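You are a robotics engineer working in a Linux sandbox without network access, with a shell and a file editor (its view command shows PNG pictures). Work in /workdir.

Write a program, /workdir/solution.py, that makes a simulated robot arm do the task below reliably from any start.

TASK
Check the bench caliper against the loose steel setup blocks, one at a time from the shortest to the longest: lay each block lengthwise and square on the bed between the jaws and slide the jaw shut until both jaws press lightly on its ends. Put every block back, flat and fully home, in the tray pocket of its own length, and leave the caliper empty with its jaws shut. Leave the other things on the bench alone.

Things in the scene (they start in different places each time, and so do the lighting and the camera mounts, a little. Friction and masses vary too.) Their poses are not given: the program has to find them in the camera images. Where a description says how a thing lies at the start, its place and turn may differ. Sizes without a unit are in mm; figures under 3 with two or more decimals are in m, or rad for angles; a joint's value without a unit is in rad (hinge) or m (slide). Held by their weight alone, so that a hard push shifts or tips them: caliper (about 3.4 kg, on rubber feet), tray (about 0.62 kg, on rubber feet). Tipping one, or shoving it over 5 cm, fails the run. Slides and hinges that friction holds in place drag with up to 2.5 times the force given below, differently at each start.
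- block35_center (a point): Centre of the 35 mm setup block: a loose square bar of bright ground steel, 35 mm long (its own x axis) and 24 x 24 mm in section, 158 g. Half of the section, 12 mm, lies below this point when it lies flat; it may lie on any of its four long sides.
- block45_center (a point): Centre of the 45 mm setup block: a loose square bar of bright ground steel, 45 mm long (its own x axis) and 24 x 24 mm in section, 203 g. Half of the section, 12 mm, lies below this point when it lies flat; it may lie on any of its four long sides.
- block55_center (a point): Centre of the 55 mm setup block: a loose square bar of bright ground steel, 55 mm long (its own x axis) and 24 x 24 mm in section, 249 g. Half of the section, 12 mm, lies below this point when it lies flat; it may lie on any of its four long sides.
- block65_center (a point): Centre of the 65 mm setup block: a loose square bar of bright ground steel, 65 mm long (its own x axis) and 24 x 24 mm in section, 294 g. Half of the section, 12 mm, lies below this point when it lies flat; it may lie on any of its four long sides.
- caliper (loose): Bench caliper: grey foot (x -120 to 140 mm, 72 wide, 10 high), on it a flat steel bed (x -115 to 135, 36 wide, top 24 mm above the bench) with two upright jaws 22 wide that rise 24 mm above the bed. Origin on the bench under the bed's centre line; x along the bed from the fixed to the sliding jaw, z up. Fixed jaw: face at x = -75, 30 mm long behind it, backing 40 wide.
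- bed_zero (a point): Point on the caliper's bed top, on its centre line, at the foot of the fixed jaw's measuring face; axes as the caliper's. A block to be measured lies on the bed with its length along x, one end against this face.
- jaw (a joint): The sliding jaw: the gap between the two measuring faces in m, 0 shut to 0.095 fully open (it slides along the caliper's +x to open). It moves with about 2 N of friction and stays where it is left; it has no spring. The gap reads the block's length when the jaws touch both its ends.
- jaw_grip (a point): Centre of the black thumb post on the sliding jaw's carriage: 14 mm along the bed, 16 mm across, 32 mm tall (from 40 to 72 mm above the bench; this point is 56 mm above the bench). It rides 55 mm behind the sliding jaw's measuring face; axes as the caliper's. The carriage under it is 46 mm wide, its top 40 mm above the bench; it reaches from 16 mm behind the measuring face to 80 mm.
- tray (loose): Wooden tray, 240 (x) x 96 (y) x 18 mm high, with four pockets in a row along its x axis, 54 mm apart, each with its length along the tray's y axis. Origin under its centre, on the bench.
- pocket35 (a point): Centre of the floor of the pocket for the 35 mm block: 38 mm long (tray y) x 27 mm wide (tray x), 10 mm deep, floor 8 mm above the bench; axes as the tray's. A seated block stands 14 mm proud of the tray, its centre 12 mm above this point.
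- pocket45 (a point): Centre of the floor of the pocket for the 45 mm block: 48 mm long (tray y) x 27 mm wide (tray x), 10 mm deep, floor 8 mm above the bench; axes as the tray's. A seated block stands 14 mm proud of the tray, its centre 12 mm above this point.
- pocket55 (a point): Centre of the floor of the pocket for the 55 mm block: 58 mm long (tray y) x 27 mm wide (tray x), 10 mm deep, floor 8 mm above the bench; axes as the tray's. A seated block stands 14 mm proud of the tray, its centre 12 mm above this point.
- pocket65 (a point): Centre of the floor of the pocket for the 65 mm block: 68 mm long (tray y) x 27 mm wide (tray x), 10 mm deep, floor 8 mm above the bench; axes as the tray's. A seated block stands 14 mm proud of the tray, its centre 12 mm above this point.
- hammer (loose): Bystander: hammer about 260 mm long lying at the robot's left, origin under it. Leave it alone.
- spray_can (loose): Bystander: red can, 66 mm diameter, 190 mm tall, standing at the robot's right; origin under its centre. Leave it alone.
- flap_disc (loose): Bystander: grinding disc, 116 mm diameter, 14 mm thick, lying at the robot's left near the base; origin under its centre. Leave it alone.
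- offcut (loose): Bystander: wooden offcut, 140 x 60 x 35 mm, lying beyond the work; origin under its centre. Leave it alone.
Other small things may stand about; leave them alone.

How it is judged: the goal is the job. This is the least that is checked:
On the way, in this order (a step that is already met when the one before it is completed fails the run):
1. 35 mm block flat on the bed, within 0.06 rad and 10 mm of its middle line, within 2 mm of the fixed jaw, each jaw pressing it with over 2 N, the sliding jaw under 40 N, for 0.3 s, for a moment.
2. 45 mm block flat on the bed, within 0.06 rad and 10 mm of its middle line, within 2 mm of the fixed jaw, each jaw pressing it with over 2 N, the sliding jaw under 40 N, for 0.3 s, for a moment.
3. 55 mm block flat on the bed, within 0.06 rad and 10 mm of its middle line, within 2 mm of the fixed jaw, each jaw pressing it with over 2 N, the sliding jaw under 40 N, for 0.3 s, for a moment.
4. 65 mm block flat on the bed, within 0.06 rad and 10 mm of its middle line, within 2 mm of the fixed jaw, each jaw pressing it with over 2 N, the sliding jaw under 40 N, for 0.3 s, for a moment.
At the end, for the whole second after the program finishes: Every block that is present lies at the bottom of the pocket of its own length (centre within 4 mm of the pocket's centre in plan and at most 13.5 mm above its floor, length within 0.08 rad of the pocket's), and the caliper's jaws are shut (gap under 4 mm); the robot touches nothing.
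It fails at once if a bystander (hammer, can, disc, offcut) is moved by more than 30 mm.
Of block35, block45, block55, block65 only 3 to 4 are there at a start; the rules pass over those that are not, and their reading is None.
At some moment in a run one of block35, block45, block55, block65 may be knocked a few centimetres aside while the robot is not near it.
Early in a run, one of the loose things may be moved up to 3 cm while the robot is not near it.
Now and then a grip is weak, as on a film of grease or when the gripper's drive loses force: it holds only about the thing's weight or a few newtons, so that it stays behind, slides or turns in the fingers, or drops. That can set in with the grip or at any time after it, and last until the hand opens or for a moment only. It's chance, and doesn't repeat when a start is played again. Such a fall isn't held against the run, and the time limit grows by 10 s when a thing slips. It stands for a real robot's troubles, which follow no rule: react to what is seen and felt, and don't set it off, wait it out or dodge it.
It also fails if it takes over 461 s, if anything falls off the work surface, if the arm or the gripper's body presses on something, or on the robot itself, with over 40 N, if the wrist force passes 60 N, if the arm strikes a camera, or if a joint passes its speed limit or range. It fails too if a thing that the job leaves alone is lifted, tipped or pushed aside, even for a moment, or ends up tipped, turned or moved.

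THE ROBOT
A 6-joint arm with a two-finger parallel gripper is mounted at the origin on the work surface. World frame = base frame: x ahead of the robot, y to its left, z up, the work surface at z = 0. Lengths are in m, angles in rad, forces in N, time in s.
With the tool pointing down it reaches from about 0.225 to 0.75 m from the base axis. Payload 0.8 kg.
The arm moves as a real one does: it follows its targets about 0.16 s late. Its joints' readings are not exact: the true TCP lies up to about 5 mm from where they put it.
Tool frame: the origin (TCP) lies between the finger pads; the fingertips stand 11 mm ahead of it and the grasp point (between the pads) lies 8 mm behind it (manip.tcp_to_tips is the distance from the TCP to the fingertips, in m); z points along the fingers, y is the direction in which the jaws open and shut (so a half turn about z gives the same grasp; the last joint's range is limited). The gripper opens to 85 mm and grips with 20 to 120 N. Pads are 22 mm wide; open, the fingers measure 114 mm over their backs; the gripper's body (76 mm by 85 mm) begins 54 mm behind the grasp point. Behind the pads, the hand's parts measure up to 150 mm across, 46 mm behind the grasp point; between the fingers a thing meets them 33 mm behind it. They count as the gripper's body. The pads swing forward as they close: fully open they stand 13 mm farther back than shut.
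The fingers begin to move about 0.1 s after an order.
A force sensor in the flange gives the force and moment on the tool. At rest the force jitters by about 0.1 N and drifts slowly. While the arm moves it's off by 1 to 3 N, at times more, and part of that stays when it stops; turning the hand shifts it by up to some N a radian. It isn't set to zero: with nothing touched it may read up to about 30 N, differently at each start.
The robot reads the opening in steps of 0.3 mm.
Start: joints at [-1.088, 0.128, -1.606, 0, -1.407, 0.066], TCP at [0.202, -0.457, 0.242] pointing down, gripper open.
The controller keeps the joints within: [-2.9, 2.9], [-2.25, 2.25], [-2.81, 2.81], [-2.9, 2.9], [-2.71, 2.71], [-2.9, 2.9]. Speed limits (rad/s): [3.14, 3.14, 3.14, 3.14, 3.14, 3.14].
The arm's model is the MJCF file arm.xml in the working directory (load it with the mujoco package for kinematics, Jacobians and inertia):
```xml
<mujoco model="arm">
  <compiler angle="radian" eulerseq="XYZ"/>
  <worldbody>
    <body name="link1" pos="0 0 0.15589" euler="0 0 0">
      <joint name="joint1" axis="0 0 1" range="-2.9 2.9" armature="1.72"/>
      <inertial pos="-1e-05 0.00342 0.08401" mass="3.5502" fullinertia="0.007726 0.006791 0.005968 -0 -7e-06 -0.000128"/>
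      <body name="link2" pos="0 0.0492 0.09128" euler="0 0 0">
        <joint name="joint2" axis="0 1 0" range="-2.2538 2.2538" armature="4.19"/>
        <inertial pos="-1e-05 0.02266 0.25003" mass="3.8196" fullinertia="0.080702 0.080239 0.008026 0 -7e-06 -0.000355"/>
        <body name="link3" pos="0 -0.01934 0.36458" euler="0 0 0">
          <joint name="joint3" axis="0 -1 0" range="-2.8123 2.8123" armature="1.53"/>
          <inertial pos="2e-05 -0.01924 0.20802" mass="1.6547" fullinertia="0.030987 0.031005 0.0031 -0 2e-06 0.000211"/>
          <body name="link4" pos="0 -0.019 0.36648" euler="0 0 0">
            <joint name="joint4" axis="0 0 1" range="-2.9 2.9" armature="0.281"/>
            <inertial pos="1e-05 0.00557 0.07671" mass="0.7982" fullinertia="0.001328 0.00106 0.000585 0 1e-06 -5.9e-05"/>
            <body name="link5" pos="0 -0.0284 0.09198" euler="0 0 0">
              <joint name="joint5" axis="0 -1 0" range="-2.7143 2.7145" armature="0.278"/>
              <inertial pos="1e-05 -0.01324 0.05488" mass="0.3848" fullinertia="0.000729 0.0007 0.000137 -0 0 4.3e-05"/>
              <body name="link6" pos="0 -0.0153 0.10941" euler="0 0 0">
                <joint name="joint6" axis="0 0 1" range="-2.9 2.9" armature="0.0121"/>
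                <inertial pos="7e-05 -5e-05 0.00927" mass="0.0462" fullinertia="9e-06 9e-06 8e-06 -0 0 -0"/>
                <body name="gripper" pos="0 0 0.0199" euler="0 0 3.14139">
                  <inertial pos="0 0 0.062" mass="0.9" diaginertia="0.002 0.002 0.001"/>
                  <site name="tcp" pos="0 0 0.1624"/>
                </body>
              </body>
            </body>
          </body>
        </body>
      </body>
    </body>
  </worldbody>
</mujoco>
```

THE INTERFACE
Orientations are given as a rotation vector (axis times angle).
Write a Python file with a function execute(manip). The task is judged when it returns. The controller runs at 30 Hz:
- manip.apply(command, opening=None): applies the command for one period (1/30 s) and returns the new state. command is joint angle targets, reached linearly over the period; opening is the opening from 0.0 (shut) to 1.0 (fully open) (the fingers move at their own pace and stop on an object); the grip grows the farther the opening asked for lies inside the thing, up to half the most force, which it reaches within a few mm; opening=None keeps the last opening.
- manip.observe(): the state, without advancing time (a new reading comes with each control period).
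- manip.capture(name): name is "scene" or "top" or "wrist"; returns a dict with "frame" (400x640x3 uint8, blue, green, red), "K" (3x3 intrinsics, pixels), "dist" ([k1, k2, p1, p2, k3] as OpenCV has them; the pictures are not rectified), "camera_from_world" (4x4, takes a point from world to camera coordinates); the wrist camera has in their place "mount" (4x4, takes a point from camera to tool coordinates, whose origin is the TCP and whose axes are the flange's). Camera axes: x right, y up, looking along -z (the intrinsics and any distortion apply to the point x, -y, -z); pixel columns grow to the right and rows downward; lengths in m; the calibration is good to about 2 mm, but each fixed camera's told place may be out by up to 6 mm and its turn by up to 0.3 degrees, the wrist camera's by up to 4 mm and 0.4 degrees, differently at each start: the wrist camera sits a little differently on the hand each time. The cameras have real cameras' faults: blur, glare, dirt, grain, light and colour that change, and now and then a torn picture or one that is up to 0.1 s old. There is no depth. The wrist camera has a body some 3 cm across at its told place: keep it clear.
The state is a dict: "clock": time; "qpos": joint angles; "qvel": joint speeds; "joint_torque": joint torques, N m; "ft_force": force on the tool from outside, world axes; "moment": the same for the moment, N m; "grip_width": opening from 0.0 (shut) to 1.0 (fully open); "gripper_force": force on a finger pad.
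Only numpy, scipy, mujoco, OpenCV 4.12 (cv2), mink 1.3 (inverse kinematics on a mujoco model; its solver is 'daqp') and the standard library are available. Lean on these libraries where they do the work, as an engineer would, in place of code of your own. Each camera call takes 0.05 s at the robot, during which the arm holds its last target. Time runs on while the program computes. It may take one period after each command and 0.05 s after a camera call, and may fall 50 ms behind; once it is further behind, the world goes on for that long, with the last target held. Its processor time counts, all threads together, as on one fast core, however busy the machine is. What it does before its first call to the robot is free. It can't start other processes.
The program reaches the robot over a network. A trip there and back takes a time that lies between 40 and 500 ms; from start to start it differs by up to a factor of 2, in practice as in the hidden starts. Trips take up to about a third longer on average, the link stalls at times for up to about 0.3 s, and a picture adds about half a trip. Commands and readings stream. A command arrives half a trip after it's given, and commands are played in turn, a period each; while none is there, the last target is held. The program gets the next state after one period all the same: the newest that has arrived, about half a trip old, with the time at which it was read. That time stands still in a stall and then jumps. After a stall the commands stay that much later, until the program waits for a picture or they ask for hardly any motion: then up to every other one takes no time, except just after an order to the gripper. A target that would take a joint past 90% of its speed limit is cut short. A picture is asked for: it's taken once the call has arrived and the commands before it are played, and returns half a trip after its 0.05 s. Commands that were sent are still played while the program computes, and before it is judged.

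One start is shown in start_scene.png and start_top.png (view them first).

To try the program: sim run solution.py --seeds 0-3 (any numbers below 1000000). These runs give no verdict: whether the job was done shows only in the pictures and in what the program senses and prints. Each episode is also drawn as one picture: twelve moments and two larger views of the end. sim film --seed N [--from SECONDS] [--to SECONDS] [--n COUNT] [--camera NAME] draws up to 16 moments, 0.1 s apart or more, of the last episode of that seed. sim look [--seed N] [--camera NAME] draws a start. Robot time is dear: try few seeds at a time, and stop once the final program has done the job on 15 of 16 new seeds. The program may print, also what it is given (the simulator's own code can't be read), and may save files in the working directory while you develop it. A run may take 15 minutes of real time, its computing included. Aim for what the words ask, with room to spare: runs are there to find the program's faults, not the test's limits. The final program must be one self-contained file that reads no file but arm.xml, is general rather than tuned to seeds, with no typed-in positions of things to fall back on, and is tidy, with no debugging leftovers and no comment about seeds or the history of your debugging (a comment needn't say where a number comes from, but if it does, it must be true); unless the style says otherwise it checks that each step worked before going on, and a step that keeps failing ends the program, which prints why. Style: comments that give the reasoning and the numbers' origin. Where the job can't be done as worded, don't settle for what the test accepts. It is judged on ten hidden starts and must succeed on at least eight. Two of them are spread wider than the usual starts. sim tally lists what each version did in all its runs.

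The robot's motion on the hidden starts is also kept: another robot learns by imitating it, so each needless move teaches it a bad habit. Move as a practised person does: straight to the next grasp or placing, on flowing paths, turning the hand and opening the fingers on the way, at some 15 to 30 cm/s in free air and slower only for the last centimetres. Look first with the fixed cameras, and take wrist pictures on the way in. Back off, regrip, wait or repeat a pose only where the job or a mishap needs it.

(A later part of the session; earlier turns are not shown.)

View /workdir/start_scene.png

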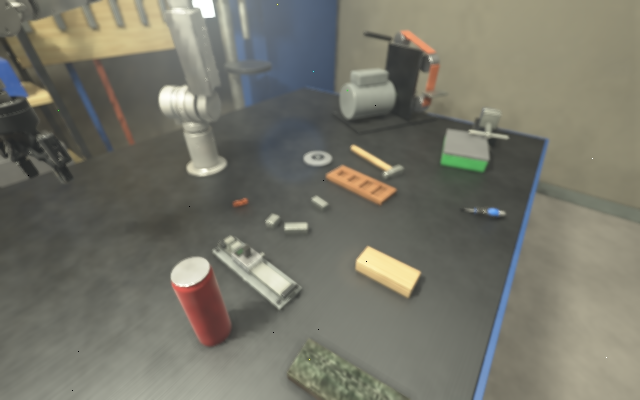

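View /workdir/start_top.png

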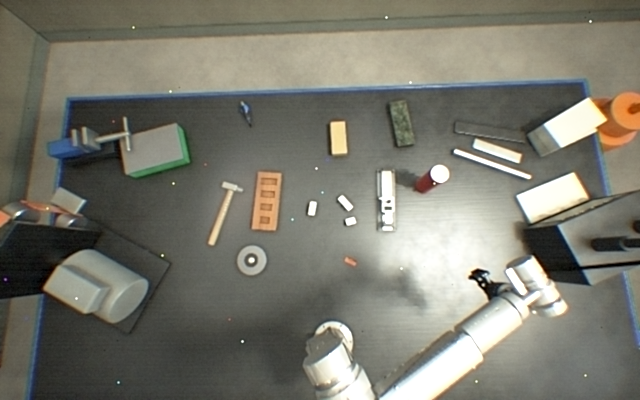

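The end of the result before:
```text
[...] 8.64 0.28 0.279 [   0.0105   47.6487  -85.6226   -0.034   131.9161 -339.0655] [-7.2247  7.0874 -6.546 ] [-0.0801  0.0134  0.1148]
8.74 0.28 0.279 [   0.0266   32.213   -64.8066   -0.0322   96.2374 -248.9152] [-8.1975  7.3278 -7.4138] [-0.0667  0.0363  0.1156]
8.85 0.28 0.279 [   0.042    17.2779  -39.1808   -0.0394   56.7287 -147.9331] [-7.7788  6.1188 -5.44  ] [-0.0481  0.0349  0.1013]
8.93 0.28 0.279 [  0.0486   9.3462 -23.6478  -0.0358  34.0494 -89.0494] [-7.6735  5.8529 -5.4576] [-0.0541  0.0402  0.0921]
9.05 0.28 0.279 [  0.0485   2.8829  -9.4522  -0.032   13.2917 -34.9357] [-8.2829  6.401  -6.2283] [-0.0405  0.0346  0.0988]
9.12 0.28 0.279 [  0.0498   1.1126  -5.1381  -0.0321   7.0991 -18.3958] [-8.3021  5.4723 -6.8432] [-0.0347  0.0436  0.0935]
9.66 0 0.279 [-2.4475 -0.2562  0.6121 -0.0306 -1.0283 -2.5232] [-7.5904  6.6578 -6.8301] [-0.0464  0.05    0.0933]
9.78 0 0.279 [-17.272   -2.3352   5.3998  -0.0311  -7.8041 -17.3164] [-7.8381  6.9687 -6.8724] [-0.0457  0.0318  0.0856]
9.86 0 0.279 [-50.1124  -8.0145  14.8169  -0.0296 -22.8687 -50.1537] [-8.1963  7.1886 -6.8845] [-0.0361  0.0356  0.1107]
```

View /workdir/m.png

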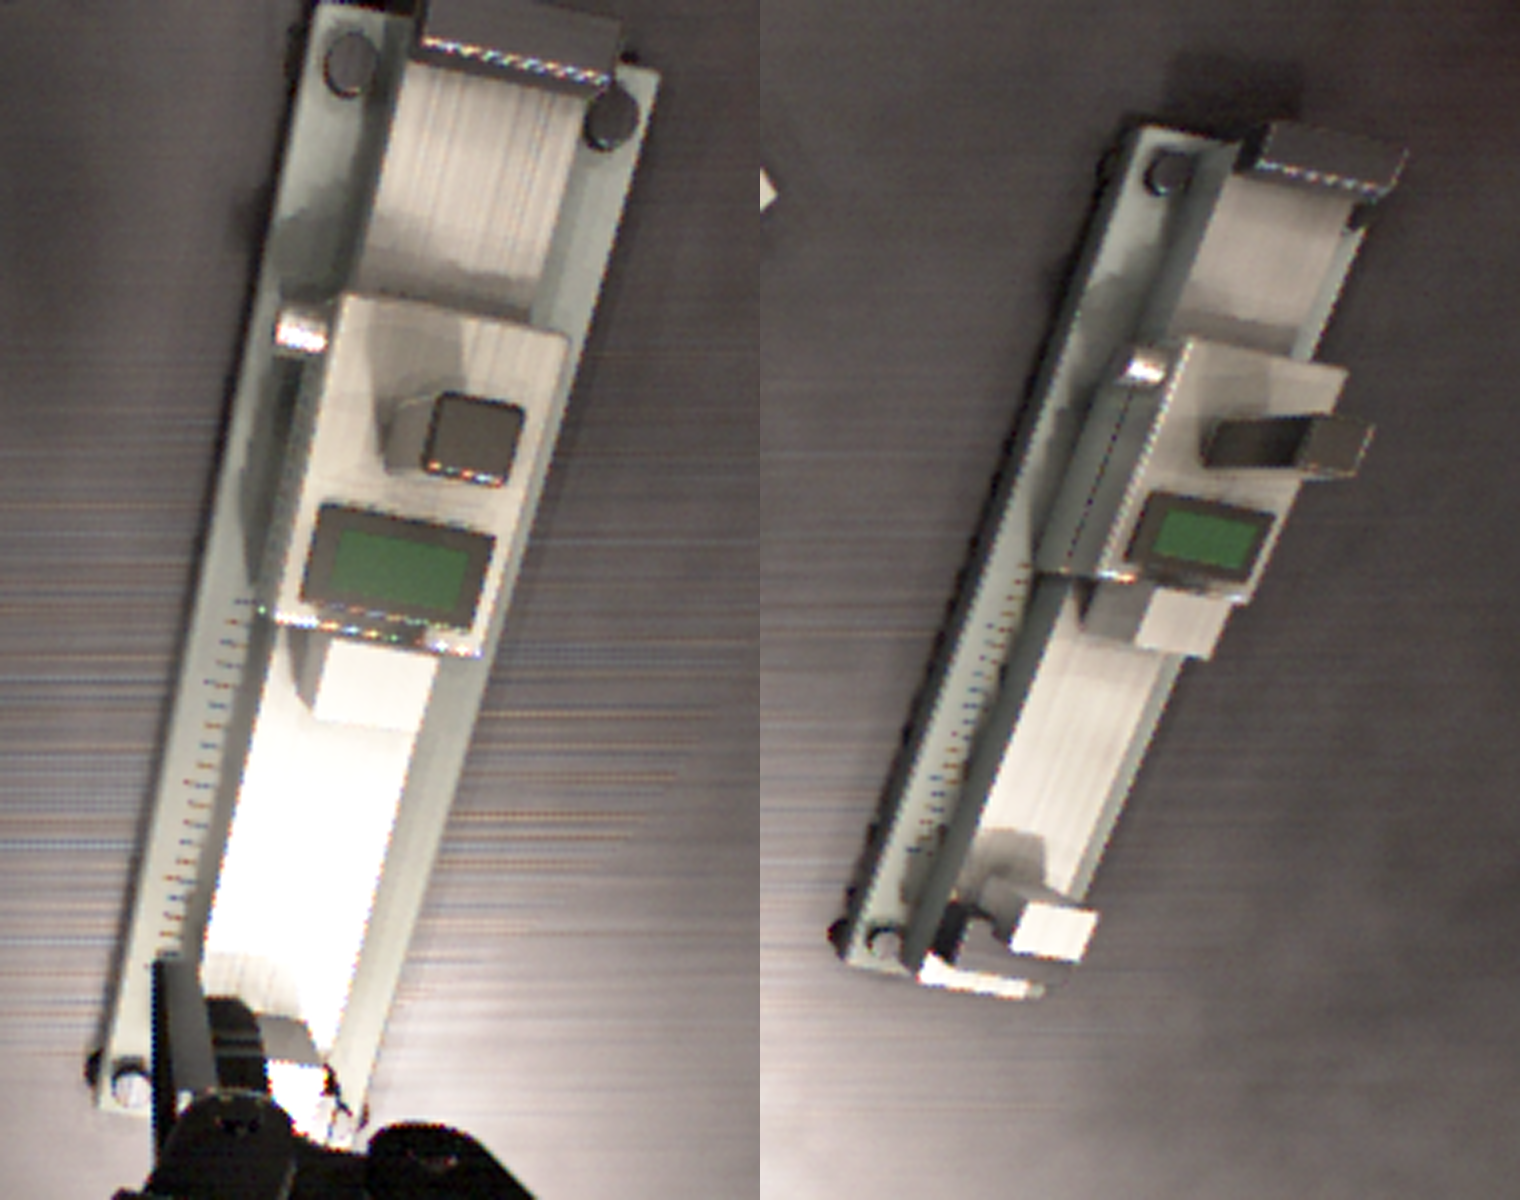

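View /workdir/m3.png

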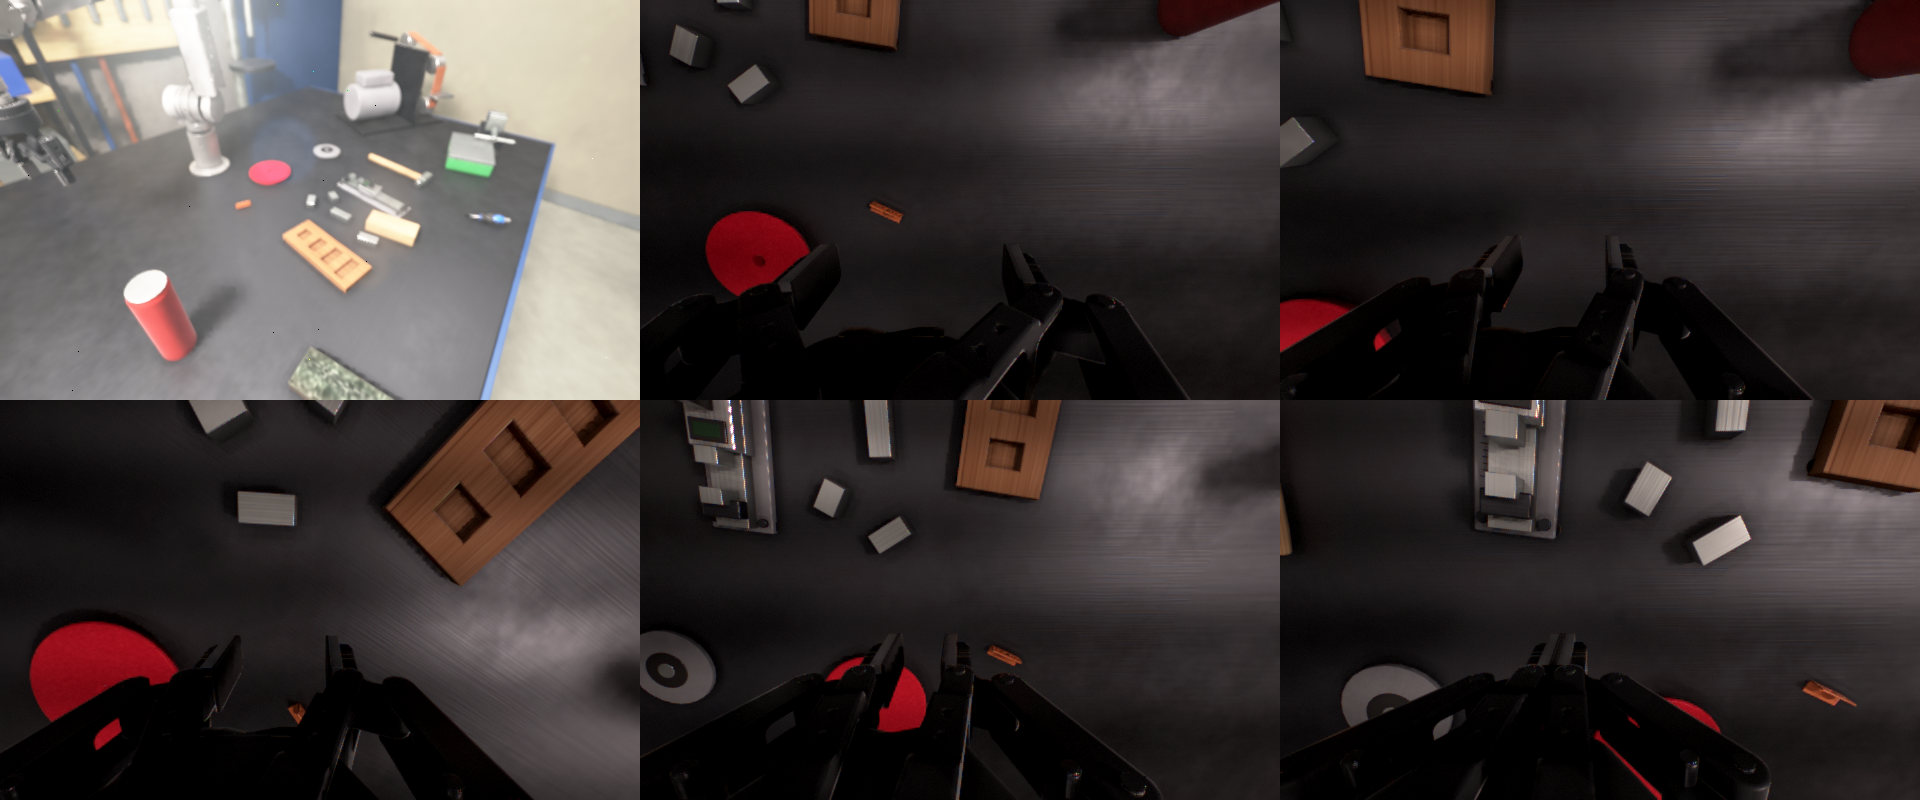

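```bash
cd /workdir; cat > dev/p1_vision.py <<'E'
from collections import namedtuple

import cv2
import mink
import mujoco
import numpy as np
from scipy.ndimage import gaussian_filter1d
from scipy.optimize import linear_sum_assignment
from scipy.spatial.transform import Rotation

cv2.setNumThreads(1)  # all threads' time is charged, so more of them gain nothing

# ---------------------------------------------------------------------------
# Geometry (m). From the task's description unless a comment says otherwise.
# ---------------------------------------------------------------------------
MM = 0.001
SIZES = (35, 45, 55, 65)  # block lengths in mm; they also serve as the blocks' names
SIDE = 0.024              # a block's section
BED_TOP = 0.024
FIXED_FACE = -0.075       # caliper x of the fixed measuring face
POST_BEHIND = 0.055       # from the sliding face to the thumb post's centre
POST_WIDTH = 0.016
MAX_GAP = 0.095
TRAY_TOP = 0.018
POCKET_FLOOR = 0.008
POCKET_X = {size: (i - 1.5) * 0.054 for i, size in enumerate(SIZES)}
STROKE = 0.085            # the gripper's full opening


def pose(x=0.0, y=0.0, z=0.0, yaw=0.0, pitch=0.0, roll=0.0):
    """4x4 transform from a position and z-y-x angles."""
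    T = np.eye(4)
    T[:3, :3] = Rotation.from_euler("ZYX", [yaw, pitch, roll]).as_matrix()
    T[:3, 3] = x, y, z
    return T


def transform(T, points):
    return np.asarray(points) @ T[:3, :3].T + T[:3, 3]


def wrap(angle, period=2 * np.pi):
    return (angle + period / 2) % period - period / 2


def tip_reach(width):
    """How far the fingertips stand ahead of the TCP at a given opening.

    The pads ride on a swinging link. Its radius and pivot are chosen to give
    the stated 11 mm when shut and about 13 mm less when fully open.
    """
    radius, pivot = 0.057, 0.006
    return 0.011 + np.sqrt(radius**2 - (width / 2 - pivot)**2) - np.sqrt(radius**2 - pivot**2)


# A shape is a list of boxes (x0, x1, y0, y1, z0, z1 in mm, shade). The outline
# of each top face is what gets matched; shade tells whether the face is as a
# rule brighter (+1) or darker (-1) than what surrounds it.
def block_shape(length, height=24):
    """Origin at the block's centre."""
    return [(-length / 2, length / 2, -12, 12, -height / 2, height / 2, 1)]


def tray_shape():
    pockets = [(x / MM - 13.5, x / MM + 13.5, -(size + 3) / 2, (size + 3) / 2, 18, 18, -1)
               for size, x in POCKET_X.items()]
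    return [(-120, 120, -48, 48, 0, 18, 1)] + pockets


def caliper_shape(gap):
    """Backing, end stop and display were measured in wrist pictures."""
    face = (FIXED_FACE + gap) / MM
    return [(-120, 140, -36, 36, 0, 10, 1),               # foot
            (-115, 135, -18, 18, 10, 24, 1),              # bed
            (-91, -75, -11, 11, 24, 48, 1),               # fixed jaw
            (-105, -87, -20, 20, 24, 40, -1),             # its backing
            (127, 139, -20, 20, 24, 36, -1),              # end stop
            (face, face + 16, -11, 11, 24, 48, 1),        # sliding jaw
            (face + 16, face + 80, -23, 23, 14, 40, 1),   # carriage
            (face + 19, face + 39, -18, 18, 40, 43, -1),  # display
            (face + 48, face + 62, -8, 8, 40, 72, -1)]    # thumb post


# Short pieces of edge: middle, half-length vector, outward direction, shade.
Edges = namedtuple("Edges", "middle half outward shade")


def outline(shape, T, layout=None):
    """Cut the top faces' outlines into pieces of about 8 mm, placed at pose T.

    The number of pieces follows `layout`, so that it stays the same while a
    fit varies the shape's sizes.
    """
    def corners(boxes):
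        return np.asarray(boxes, float)[:, [[0, 2, 5], [1, 2, 5], [1, 3, 5], [0, 3, 5]]] * MM

    def sides(boxes):
        return (np.roll(corners(boxes), -1, axis=1) - corners(boxes)).reshape(-1, 3)

    count = np.ceil(np.linalg.norm(sides(layout or shape), axis=1) / 0.00801).astype(int)
    side = np.repeat(np.arange(len(count)), count)
    index = np.arange(len(side)) - np.repeat(np.cumsum(count) - count, count)
    step = sides(shape)[side] / count[side, None]
    middle = corners(shape).reshape(-1, 3)[side] + step * (index[:, None] + 0.5)
    outward = np.array([[0, -1, 0], [1, 0, 0], [0, 1, 0], [-1, 0, 0]])[side % 4]
    R = T[:3, :3]
    return Edges(transform(T, middle), step / 2 @ R.T, outward @ R.T,
                 np.asarray(shape)[side // 4, 6])


def hidden(points, eye, shape, T):
    """Which points the shape's boxes hide from the eye (ray against slabs)."""
    inverse = np.linalg.inv(T)
    start = transform(inverse, points)[:, None]
    ray = transform(inverse, eye) - start + 1e-12
    boxes = np.asarray(shape, float) * MM
    boxes = boxes[boxes[:, 5] > boxes[:, 4]]
    skin = 0.2 * MM  # keeps a box from hiding its own edges
    a, b = (boxes[:, 0:6:2] + skin - start) / ray, (boxes[:, 1:6:2] - skin - start) / ray
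    enter, leave = np.minimum(a, b).max(axis=2), np.maximum(a, b).min(axis=2)
    return ((enter < leave) & (leave > 0)).any(axis=1)


def hand_shape(width):
    """Boxes in the tool frame that cover the hand as the wrist pictures show it."""
    w, tip = width / 2 / MM, tip_reach(width) / MM
    right = [(-13, 13, w - 1.5, w + 11, tip - 40, tip + 2, 0),     # pad
             (-16, 16, w - 4, w + 22, tip - 60, tip - 33, 0),      # finger
             (-20, 20, w - 5, 90, -100, tip - 42, 0),              # links
             (-20, 20, w / 2 - 2, 90, -100, tip - 62, 0)]          # knuckle
    left = [(x0, x1, -y1, -y0, z0, z1, 0) for x0, x1, y0, y1, z0, z1, _ in right]
    return right + left + [(-20, 20, -45, 45, -110, -68, 0)]       # palm


def pad_edges(width):
    """The pads' tip edges in the tool frame: dark against whatever lies beyond."""
    tip, rows = tip_reach(width), []
    for s in (-1, 1):
        rows += [((x, s * width / 2, tip), (0.0025, 0, 0), (0, -s, 0))
                 for x in (-0.006, 0.0, 0.006)]
        rows += [((0.011, s * (width / 2 + y), tip), (0, 0.001, 0), (1, 0, 0))
                 for y in (0.002, 0.004)]
    middle, half, outward = np.array(rows, float).transpose(1, 0, 2)
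    return Edges(middle, half, outward, -np.ones(len(rows)))


# ---------------------------------------------------------------------------
# Vision: a coarse search for outlines, then a fit of the model to the edges.
# ---------------------------------------------------------------------------
class View:
    """One picture and the pose of the camera that took it."""

    def __init__(self, shot, world_from_camera):
        frame = shot["frame"]
        if np.any(shot["dist"]):
            frame = cv2.undistort(frame, shot["K"], shot["dist"])
        self.image = cv2.GaussianBlur(frame.astype(np.float32), (0, 0), 0.7)
        self.K = shot["K"] @ np.diag([1.0, -1.0, -1.0])
        self.blockers = []  # (shape, pose) of whatever stands in front: hand, held block
        self.place(world_from_camera)
        # Logarithms make contrast independent of the light; the offset keeps
        # the grain in black areas from counting as contrast.
        blue, green, red = cv2.split(cv2.log(self.image + 12))
        self.planes = {"grey": (blue + 2 * green + red) / 4, "wood": red - blue}

    def place(self, world_from_camera):
        self.eye = world_from_camera[:3, 3]
        self.P = self.K @ np.linalg.inv(world_from_camera)[:3]

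    def project(self, points):
        h = transform(self.P, points)
        return h[..., :2] / np.maximum(h[..., 2:], 1e-3)

    def sees(self, points, blockers=()):
        pixels = self.project(points)
        seen = ((pixels > 4) & (pixels < np.array(self.image.shape[1::-1]) - 5)).all(axis=1)
        for shape, T in [*self.blockers, *blockers]:
            seen &= ~hidden(points, self.eye, shape, T)
        return seen

    def sample(self, image, pixels):
        flat = pixels.reshape(len(pixels), -1, 2).astype(np.float32)
        values = cv2.remap(image, flat, None, cv2.INTER_LINEAR, borderMode=cv2.BORDER_REPLICATE)
        return values.reshape(pixels.shape[:-1] + image.shape[2:])

    def find_edges(self, edges, reach, wood=False):
        """Look up to `reach` pixels to either side of each piece for its edge.

        Returns the pixel found, the piece's normal in the picture and a weight
        from 0 (no edge) to 1 (a clear one).
        """
        middle = self.project(edges.middle)
        half = self.project(edges.middle + edges.half) - middle
        normal = half[:, ::-1] * [1, -1] / (np.linalg.norm(half, axis=1, keepdims=True) + 1e-9)
        outward = self.project(edges.middle + MM * edges.outward) - middle
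        normal *= np.sign((normal * outward).sum(axis=1, keepdims=True))
        across = np.arange(-reach - 1, reach + 1.01, 0.5)
        along = np.linspace(-0.7, 0.7, 5)
        pixels = (middle[:, None, None] + across[:, None, None] * normal[:, None, None]
                  + along[:, None] * half[:, None, None])
        colour = self.sample(self.image, pixels).mean(axis=2)
        drop = (colour[:, :-2] - colour[:, 2:]) * edges.shade[:, None, None]
        grey = drop @ [0.25, 0.5, 0.25]
        # Glare can reverse an edge's contrast, so the wrong sign still counts a little.
        strength = np.maximum(grey, -0.3 * grey)
        if wood:  # wood and bench can be equally bright, but never equally red
            strength = np.maximum(strength, drop[..., 2] - drop[..., 0])
        strength /= colour.mean(axis=(1, 2))[:, None] + 12
        before, peak, after = strength[:, :-2], strength[:, 1:-1], strength[:, 2:]
        offsets = across[2:-2]
        merit = peak * ((peak >= before) & (peak > after))
        best = (merit * np.exp(-0.5 * (offsets / reach)**2)).argmax(axis=1)
        a, b, c, found = (v[np.arange(len(best)), best] for v in (before, peak, after, merit))
        offset = offsets[best] + np.clip(0.25 * (a - c) / (a - 2 * b + c - 1e-9), -0.25, 0.25)
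        return middle + offset[:, None] * normal, normal, found**2 / (found**2 + 0.03**2)


# support: share of the visible outline that lies on an edge of the picture;
# seen: share of the outline that is visible; sigma: each parameter's uncertainty.
Fit = namedtuple("Fit", "p support seen sigma")


def fit_model(view, model, start, sigma, reaches=(6, 3, 2), wood=False):
    """Fit model(p) -> (shape, pose) to the picture, with a prior of start +- sigma."""
    start, sigma = np.array(start, float), np.array(sigma, float)
    layout, T = model(start)
    points = outline(layout, T).middle
    seen = view.sees(points, [(layout, T)])
    if seen.sum() < 4:
        return Fit(start, 0.0, 0.0, sigma)

    def edges_at(u):  # u: the parameters' distance from the start, in sigmas
        return Edges(*(part[seen] for part in outline(*model(start + u * sigma), layout)))

    u, unit = np.zeros(len(start)), np.eye(len(start))
    here = view.project(points[seen])
    motion = np.stack([(view.project(edges_at(0.01 * e).middle) - here) / 0.01 for e in unit], 2)
    for reach in reaches:
        edges = edges_at(u)
        found, normal, weight = view.find_edges(edges, reach, wood)
        J = np.einsum("ni,nik->nk", normal, motion)
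        target = ((found - view.project(edges.middle)) * normal).sum(axis=1) + J @ u
        for scale in np.geomspace(reach, reach / 4, 5):  # pixels; drops false edges step by step
            w = weight / (1 + ((target - J @ u) / scale)**2)**2 / 0.5**2
            information = J.T @ (w[:, None] * J) + unit
            u = np.linalg.solve(information, J.T @ (w * target))
    support = np.mean(weight * np.exp(-0.5 * (target - J @ u)**2))
    return Fit(start + u * sigma, support, seen.mean(),
               sigma * np.sqrt(np.diag(np.linalg.inv(information))))


def search(views, shapes, centre, radius, yaws, cell, base=0.0, plane="grey", count=1):
    """Best places (score, x, y, yaw, shape index) for level shapes at height `base`.

    For each yaw the pictures are redrawn from above on a grid turned with the
    shape. Its edges then run along rows and columns, where running sums score
    all positions at once.
    """
    margin = int(max(np.abs(np.array(s)[:, :4]).max() for s in shapes) * MM / cell) + 3
    inner = 2 * int(radius / cell) + 1
    n = inner + 2 * margin
    sources = []
    for view in views:
        pixel = np.linalg.norm(view.eye - [*centre, base]) / view.K[0, 0]
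        sources.append(cv2.GaussianBlur(view.planes[plane], (0, 0), 0.5 * cell / pixel))

    def window(sums, col, row):
        return sums[margin + row:margin + row + inner, margin + col:margin + col + inner]

    peaks = []
    for yaw in yaws:
        axes = pose(yaw=yaw)[:2, :2] * cell
        corner = centre - axes @ [n // 2, n // 2]
        scores = np.zeros((len(shapes), inner, inner), np.float32)
        for view, source in zip(views, sources):
            sums = {}
            for top in {box[5] for shape in shapes for box in shape}:
                grid = np.vstack([np.c_[axes, corner], [0, 0, base + top * MM], [0, 0, 1]])
                flat = cv2.warpPerspective(source, view.P @ grid, (n, n),
                                           flags=cv2.INTER_LINEAR | cv2.WARP_INVERSE_MAP,
                                           borderMode=cv2.BORDER_REPLICATE)
                gx, gy = cv2.Sobel(flat, -1, 1, 0), cv2.Sobel(flat, -1, 0, 1)
                norm = cv2.magnitude(gx, gy) + 0.4  # a step of 10 % counts as half an edge
                sums[top] = np.cumsum(gx / norm, axis=0), np.cumsum(gy / norm, axis=1)
            for score, shape in zip(scores, shapes):
                total, weights = 0, 0
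                for *extent, _, top, shade in shape:
                    x0, x1, y0, y1 = np.rint(np.array(extent) * MM / cell).astype(int).tolist()
                    sx, sy = sums[top]
                    for rise, length in ((window(sx, x0, y1) - window(sx, x0, y0), y1 - y0),
                                         (window(sx, x1, y0) - window(sx, x1, y1), y1 - y0),
                                         (window(sy, x1, y0) - window(sy, x0, y0), x1 - x0),
                                         (window(sy, x0, y1) - window(sy, x1, y1), x1 - x0)):
                        # Weighing sides by the root of their length lets the ends count.
                        total += np.maximum(shade * rise, -0.5 * shade * rise) / length**0.5
                        weights += length**0.5
                score += total / weights / len(views)
        for index, score in enumerate(scores):
            for _ in range(count):
                _, value, _, at = cv2.minMaxLoc(score)
                peaks.append((value, *(corner + axes @ np.add(at, margin)), yaw, index))
                cv2.circle(score, at, int(SIDE / cell), 0, -1)
    best = []
    for peak in sorted(peaks, reverse=True):
        if all(np.hypot(peak[1] - b[1], peak[2] - b[2]) > SIDE for b in best):
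            best.append(peak)
            if len(best) == count:
                break
    return best


def tray_model(p):
    """p: x, y, z, yaw, pitch, roll."""
    return tray_shape(), pose(*p)


def caliper_model(p):
    """p: x, y, z, yaw, pitch, roll, gap."""
    return caliper_shape(p[6]), pose(*p[:6])


def block_model(p):
    """p: x, y, z, yaw, pitch, roll, length."""
    return block_shape(p[6] / MM), pose(*p[:6])
E
cat > dev/util.py <<'E'
import numpy as np,cv2,pickle,time
np.set_printoptions(precision=4,suppress=True,linewidth=200)
def draw(S,view,items,scale=2,gam=.6):
    im=(255*(view.image/255)**gam).astype(np.uint8); im=cv2.resize(im,None,fx=scale,fy=scale,interpolation=cv2.INTER_CUBIC)
    for shape,T in items:
        e=S.outline(shape,T); s=view.sees(e.middle,[(shape,T)])
        for a,b in zip(view.project(e.middle-e.half*.5)[s],view.project(e.middle+e.half*.5)[s]):
            f=lambda p:tuple(int(v) for v in np.rint(((p+.5)*scale-.5)*16))
            cv2.line(im,f(a),f(b),(0,255,0),1,cv2.LINE_AA,4)
    return im
def tile(I,n,path):
    I=list(I)
    while len(I)%n: I.append(I[0]*0)
    cv2.imwrite(path,np.vstack([np.hstack(I[i:i+n]) for i in range(0,len(I),n)]))
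E
cat > dev/t1.py <<'E'
from util import *
import p1_vision as S
from p1_vision import *
ims=[];rect=[]
for s in range(8,13):
    o,l=pickle.load(open(f'data/sv_{s}.pkl','rb'))
    V=[]
    for c in o:
        if c['name']=='wrist':
            v=View(c,c['T']@c['mount']); v.blockers=[(hand_shape(c['state']['grip_width']*STROKE),c['T'])]
        else: v=View(c,np.linalg.inv(c['camera_from_world']))
        V.append(v)
    t=time.process_time()
    C=np.array([.5,0])
    tr=search(V[:2],[tray_shape()[:1]],C,.4,np.arange(-1.57,1.57,.08),.006,plane='wood',count=2)
    ca=search(V[:2],[caliper_shape(0)[:2]],C,.4,np.arange(-1.57,1.57,.07),.005,count=3)
    t1=time.process_time()
    bl=search(V[:1],[block_shape(k) for k in SIZES],C,.22,np.arange(0,3.14,.2),.003,base=.012,count=8)
    print(s,t1-t,time.process_time()-t1);print(np.array(tr));print(np.array(ca));print(np.array(bl))
    for i in range(4,9):
        v=V[i];items=[]
        t=time.process_time()
        a=search([v],[tray_shape()[:1]],np.array(tr[0][1:3]),.02,tr[0][3]+np.arange(-2,3)*.03,.002,plane='wood')[0]
        f=fit_model(v,tray_model,[a[1],a[2],0,a[3],0,0],[.005,.005,.004,.03,.005,.005],wood=True)
        if f.seen>.2: print(i,'tray',f.p,round(f.support,2),round(f.seen,2),f.sigma[:3],time.process_time()-t); items.append(tray_model(f.p))
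        t=time.process_time();G=np.arange(0,.096,.004)
        a=search([v],[caliper_shape(g) for g in G],np.array(ca[0][1:3]),.02,ca[0][3]+np.arange(-2,3)*.03,.002)[0]
        f=fit_model(v,caliper_model,[a[1],a[2],0,a[3],0,0,G[a[4]]],[.005,.005,.004,.03,.005,.005,.005])
        if f.seen>.2:
            print(i,'cal ',f.p,round(f.support,2),round(f.seen,2),f.sigma[:3],time.process_time()-t); items.append(caliper_model(f.p))
            im=draw(S,v,items,3); c=int(np.clip(v.project(f.p[:3])[0]*3,300,1620)); ims.append(im[:900,c-300:c+300])
print(len(ims));tile(ims[-8:],4,'m.png')
E
python dev/t1.py
```

View /workdir/m.png

```text
8 0.3342893010000001 0.02978575300000008
[[ 0.5528  0.5647  0.213  -0.05    0.    ]
 [ 0.5092  0.5632  0.1831 -0.05    0.    ]]
[[ 0.6033  0.5965 -0.2358  0.11    0.    ]
 [ 0.5321  0.5828  0.3962 -0.52    0.    ]
 [ 0.4616  0.5467  0.2237 -0.03    0.    ]]
[[ 0.8063  0.4402 -0.0672  0.2     1.    ]
 [ 0.7958  0.472   0.0161  3.      0.    ]
 [ 0.79    0.679  -0.1111  2.4     3.    ]
 [ 0.6551  0.3002 -0.0833  1.2     1.    ]
 [ 0.5608  0.657   0.1727  1.6     2.    ]
 [ 0.5429  0.6589  0.2117  1.6     3.    ]
 [ 0.5342  0.5988 -0.2393  1.4     1.    ]
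 [ 0.5295  0.6453 -0.2142  1.2     0.    ]]
4 tray [ 0.5541  0.1889 -0.0033 -0.0424  0.0011  0.0003] 0.61 0.23 [0.0003 0.0029 0.003 ] 0.009494566999999954
4 cal  [ 0.6037 -0.2383  0.0021  0.1131  0.0031 -0.002  -0.0029] 0.68 0.32 [0.0003 0.0005 0.0013] 0.07238737499999992
5 cal  [ 0.6032 -0.2372  0.0005  0.1155 -0.0015 -0.0031  0.0001] 0.61 0.41 [0.0001 0.0002 0.0007] 0.1153061860000002
6 cal  [ 0.6043 -0.2337  0.0051  0.1165 -0.0032 -0.0019 -0.0001] 0.63 0.35 [0.0001 0.0011 0.001 ] 0.082986263
7 tray [ 0.5559  0.1958  0.001  -0.0475 -0.0009 -0.0004] 0.48 0.69 [0.0001 0.0004 0.0007] 0.013584280999999976
7 cal  [ 0.6048 -0.236   0.0048  0.1125 -0.0022 -0.0006  0.0569] 0.85 0.37 [0.0002 0.0007 0.001 ] 0.07365722599999991
8 tray [ 0.5556  0.2076  0.0029 -0.0486 -0.001   0.0016] 0.8 0.58 [0.0001 0.0002 0.0004] 0.011699458000000273
9 0.37287410199999993 0.030508143000000043
[[ 0.52    0.5843 -0.216   0.19    0.    ]
 [ 0.4184  0.609  -0.2173  0.19    0.    ]]
[[ 0.3724  0.5823 -0.229   0.18    0.    ]
 [ 0.3533  0.5681  0.2943  0.11    0.    ]
 [ 0.2997  0.593   0.297   0.11    0.    ]]
[[ 0.6618  0.6039  0.0064  3.      3.    ]
 [ 0.6603  0.7196 -0.0606  0.6     1.    ]
 [ 0.641   0.4607  0.0642  2.2     0.    ]
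 [ 0.6194  0.5205  0.1282  2.      3.    ]
 [ 0.5974  0.3063 -0.076   1.2     1.    ]
 [ 0.4601  0.7043 -0.2131  1.6     0.    ]
 [ 0.4295  0.696  -0.1668  1.8     3.    ]
 [ 0.4193  0.4819 -0.2016  1.6     3.    ]]
4 tray [ 0.5942 -0.2109  0.0051  0.1713  0.0015 -0.0013] 0.82 0.34 [0.0003 0.0004 0.001 ] 0.01087583900000011
4 cal  [ 0.5677 -0.2443  0.0062  0.1692  0.001  -0.0004  0.064 ] 0.25 0.33 [0.0005 0.0008 0.0027] 0.07602012799999969
5 tray [ 0.5937 -0.2102  0.0046  0.1736  0.0002  0.0001] 0.71 0.41 [0.0001 0.0002 0.0005] 0.011104867999999879
5 cal  [ 0.5981 -0.2378  0.0061  0.1706  0.0011  0.0004  0.08  ] 0.34 0.32 [0.0002 0.0005 0.0014] 0.07665398899999998
6 tray [ 0.5943 -0.1951  0.0027  0.1664 -0.0023  0.    ] 0.45 0.62 [0.0002 0.0006 0.0006] 0.011599837999999973
6 cal  [ 0.5937 -0.2115  0.0025  0.0885 -0.0006 -0.0001 -0.0021] 0.25 0.4 [0.0004 0.0011 0.0011] 0.08006215099999991
7 tray [ 0.5963 -0.2096  0.0055  0.1656  0.0004 -0.009 ] 0.76 0.53 [0.0002 0.0006 0.0009] 0.01234493900000011
7 cal  [ 0.5979 -0.2297 -0.0023  0.1745  0.0003 -0.0006  0.0465] 0.26 0.41 [0.0002 0.0013 0.0017] 0.07917058999999993
10 0.3828320270000001 0.048633397000000134
[[0.558  0.5054 0.1696 0.11   0.    ]
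 [0.4904 0.4968 0.1928 0.11   0.    ]]
[[ 0.4229  0.5536 -0.3085 -0.17    0.    ]
 [ 0.3366  0.5988 -0.3112 -0.17    0.    ]
 [ 0.3348  0.4935  0.1502  0.11    0.    ]]
[[ 0.7957  0.4247  0.0098  1.6     3.    ]
 [ 0.7564  0.5326 -0.1434  2.      1.    ]
 [ 0.754   0.671  -0.0866  0.8     0.    ]
 [ 0.6013  0.2985 -0.0794  1.2     1.    ]
 [ 0.5666  0.6029  0.1771  1.6     3.    ]
 [ 0.5254  0.5993  0.208   1.8     3.    ]
 [ 0.5212  0.3917  0.1472  1.8     3.    ]
 [ 0.5006  0.4036  0.2039  0.2     3.    ]]
4 tray [ 0.4988  0.1666 -0.0026  0.1472 -0.0005 -0.0009] 0.61 0.55 [0.0002 0.0007 0.0007] 0.016292252000000396
4 cal  [ 0.5696 -0.3115 -0.0008 -0.1354 -0.0001  0.0039  0.0362] 0.77 0.38 [0.0002 0.0004 0.0011] 0.13123422900000037
5 cal  [ 0.5688 -0.3115 -0.0017 -0.1341 -0.0029  0.0065  0.0634] 0.87 0.39 [0.0002 0.0003 0.0006] 0.13678231300000032
6 tray [ 0.4974  0.1804 -0.0008  0.1446 -0.0027  0.0066] 0.82 0.43 [0.0002 0.0004 0.0006] 0.01696373299999987
7 tray [ 0.4997  0.1803  0.0015  0.1441 -0.0053  0.0062] 0.87 0.92 [0.0001 0.0003 0.0005] 0.02155419500000022
7 cal  [ 0.5714 -0.3079  0.0023 -0.137  -0.0037  0.0031  0.0636] 0.77 0.48 [0.0002 0.0008 0.0009] 0.13572784300000063
8 tray [ 0.4992  0.1834 -0.0001  0.1475 -0.0036  0.0017] 0.8 0.76 [0.0001 0.0001 0.0003] 0.01485785199999956
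11 0.3906360979999999 0.031086474000000308
[[ 0.4765  0.5448  0.1575 -0.13    0.    ]
 [ 0.4184  0.542   0.1821 -0.13    0.    ]]
[[ 0.3775  0.524   0.1988 -0.17    0.    ]
 [ 0.3231  0.5181  0.1643 -0.17    0.    ]
 [ 0.3066  0.4355 -0.2578 -0.17    0.    ]]
[[ 0.5668  0.5731  0.0575  2.6     2.    ]
 [ 0.475   0.5523 -0.1178  2.2     2.    ]
 [ 0.4447  0.6989 -0.0337  1.8     3.    ]
 [ 0.4429  0.6369  0.1408  1.4     3.    ]
 [ 0.42    0.6425  0.1733  1.4     3.    ]
 [ 0.3602  0.6291  0.118   0.2     0.    ]
 [ 0.355   0.7147 -0.007   0.4     3.    ]
 [ 0.344   0.631   0.1965  3.      2.    ]]
4 tray [ 0.541   0.155  -0.0042 -0.1387 -0.0027 -0.0006] 0.6 0.45 [0.0002 0.0009 0.0009] 0.012946609999999303
6 tray [ 0.5449  0.1641 -0.0011 -0.1375 -0.0011 -0.0022] 0.72 0.28 [0.0003 0.0006 0.001 ] 0.010376917000000319
7 tray [ 0.545   0.1707 -0.0011 -0.141  -0.0027  0.0001] 0.83 0.74 [0.0001 0.0003 0.0005] 0.014139950999999762
7 cal  [ 0.5461  0.1856  0.0022 -0.1414 -0.0007  0.0062  0.0464] 0.28 0.56 [0.0004 0.0011 0.0016] 0.07554001699999979
8 tray [ 0.5447  0.1737  0.0009 -0.144  -0.0041  0.0009] 0.81 0.6 [0.0001 0.0001 0.0004] 0.011473118999999699
8 cal  [ 0.5465  0.2034 -0.0026 -0.1376 -0.0004  0.0001  0.0654] 0.35 0.51 [0.0003 0.0002 0.0009] 0.07909547000000039
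12 0.3472754509999998 0.029686142000000082
[[ 0.5807  0.6394 -0.0908 -0.13    0.    ]
 [ 0.4596  0.6107 -0.0849 -0.21    0.    ]]
[[ 0.4565  0.5907  0.233  -0.17    0.    ]
 [ 0.383   0.6271 -0.0573 -0.17    0.    ]
 [ 0.3602  0.6154  0.2288 -0.17    0.    ]]
[[ 0.7853  0.584   0.069   0.      3.    ]
 [ 0.7701  0.5089  0.1312  2.6     0.    ]
 [ 0.7694  0.47    0.0655  2.      1.    ]
 [ 0.7572  0.7023  0.0288  0.2     2.    ]
 [ 0.5941  0.2991 -0.0742  1.      1.    ]
 [ 0.5575  0.6756  0.1057  1.8     3.    ]
 [ 0.514   0.7101  0.2042  1.6     3.    ]
 [ 0.5038  0.6072  0.2473  0.4     1.    ]]
5 tray [ 0.6393 -0.0906  0.0048 -0.1491 -0.0004  0.0001] 0.73 0.26 [0.0002 0.0006 0.0009] 0.01032705899999975
6 tray [ 0.6413 -0.0806  0.0051 -0.1558 -0.0004 -0.0024] 0.84 0.57 [0.0002 0.0002 0.0003] 0.013898140000000225
7 tray [ 0.6423 -0.0821  0.0062 -0.1516  0.0008 -0.0004] 0.91 0.36 [0.0002 0.0003 0.0008] 0.010204807000000038
7 cal  [ 0.6009  0.2271  0.0056 -0.1244 -0.0044  0.0008  0.0243] 0.83 0.41 [0.0002 0.0007 0.0009] 0.07673665800000062
8 tray [ 0.6461 -0.0765 -0.0081 -0.1499 -0.0004  0.0027] 0.58 0.21 [0.0003 0.0014 0.0016] 0.011683399000000705
8 cal  [ 0.6003  0.2301  0.005  -0.1234 -0.0049 -0.0065  0.0241] 0.81 0.36 [0.0001 0.0003 0.0007] 0.077353338
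15
```

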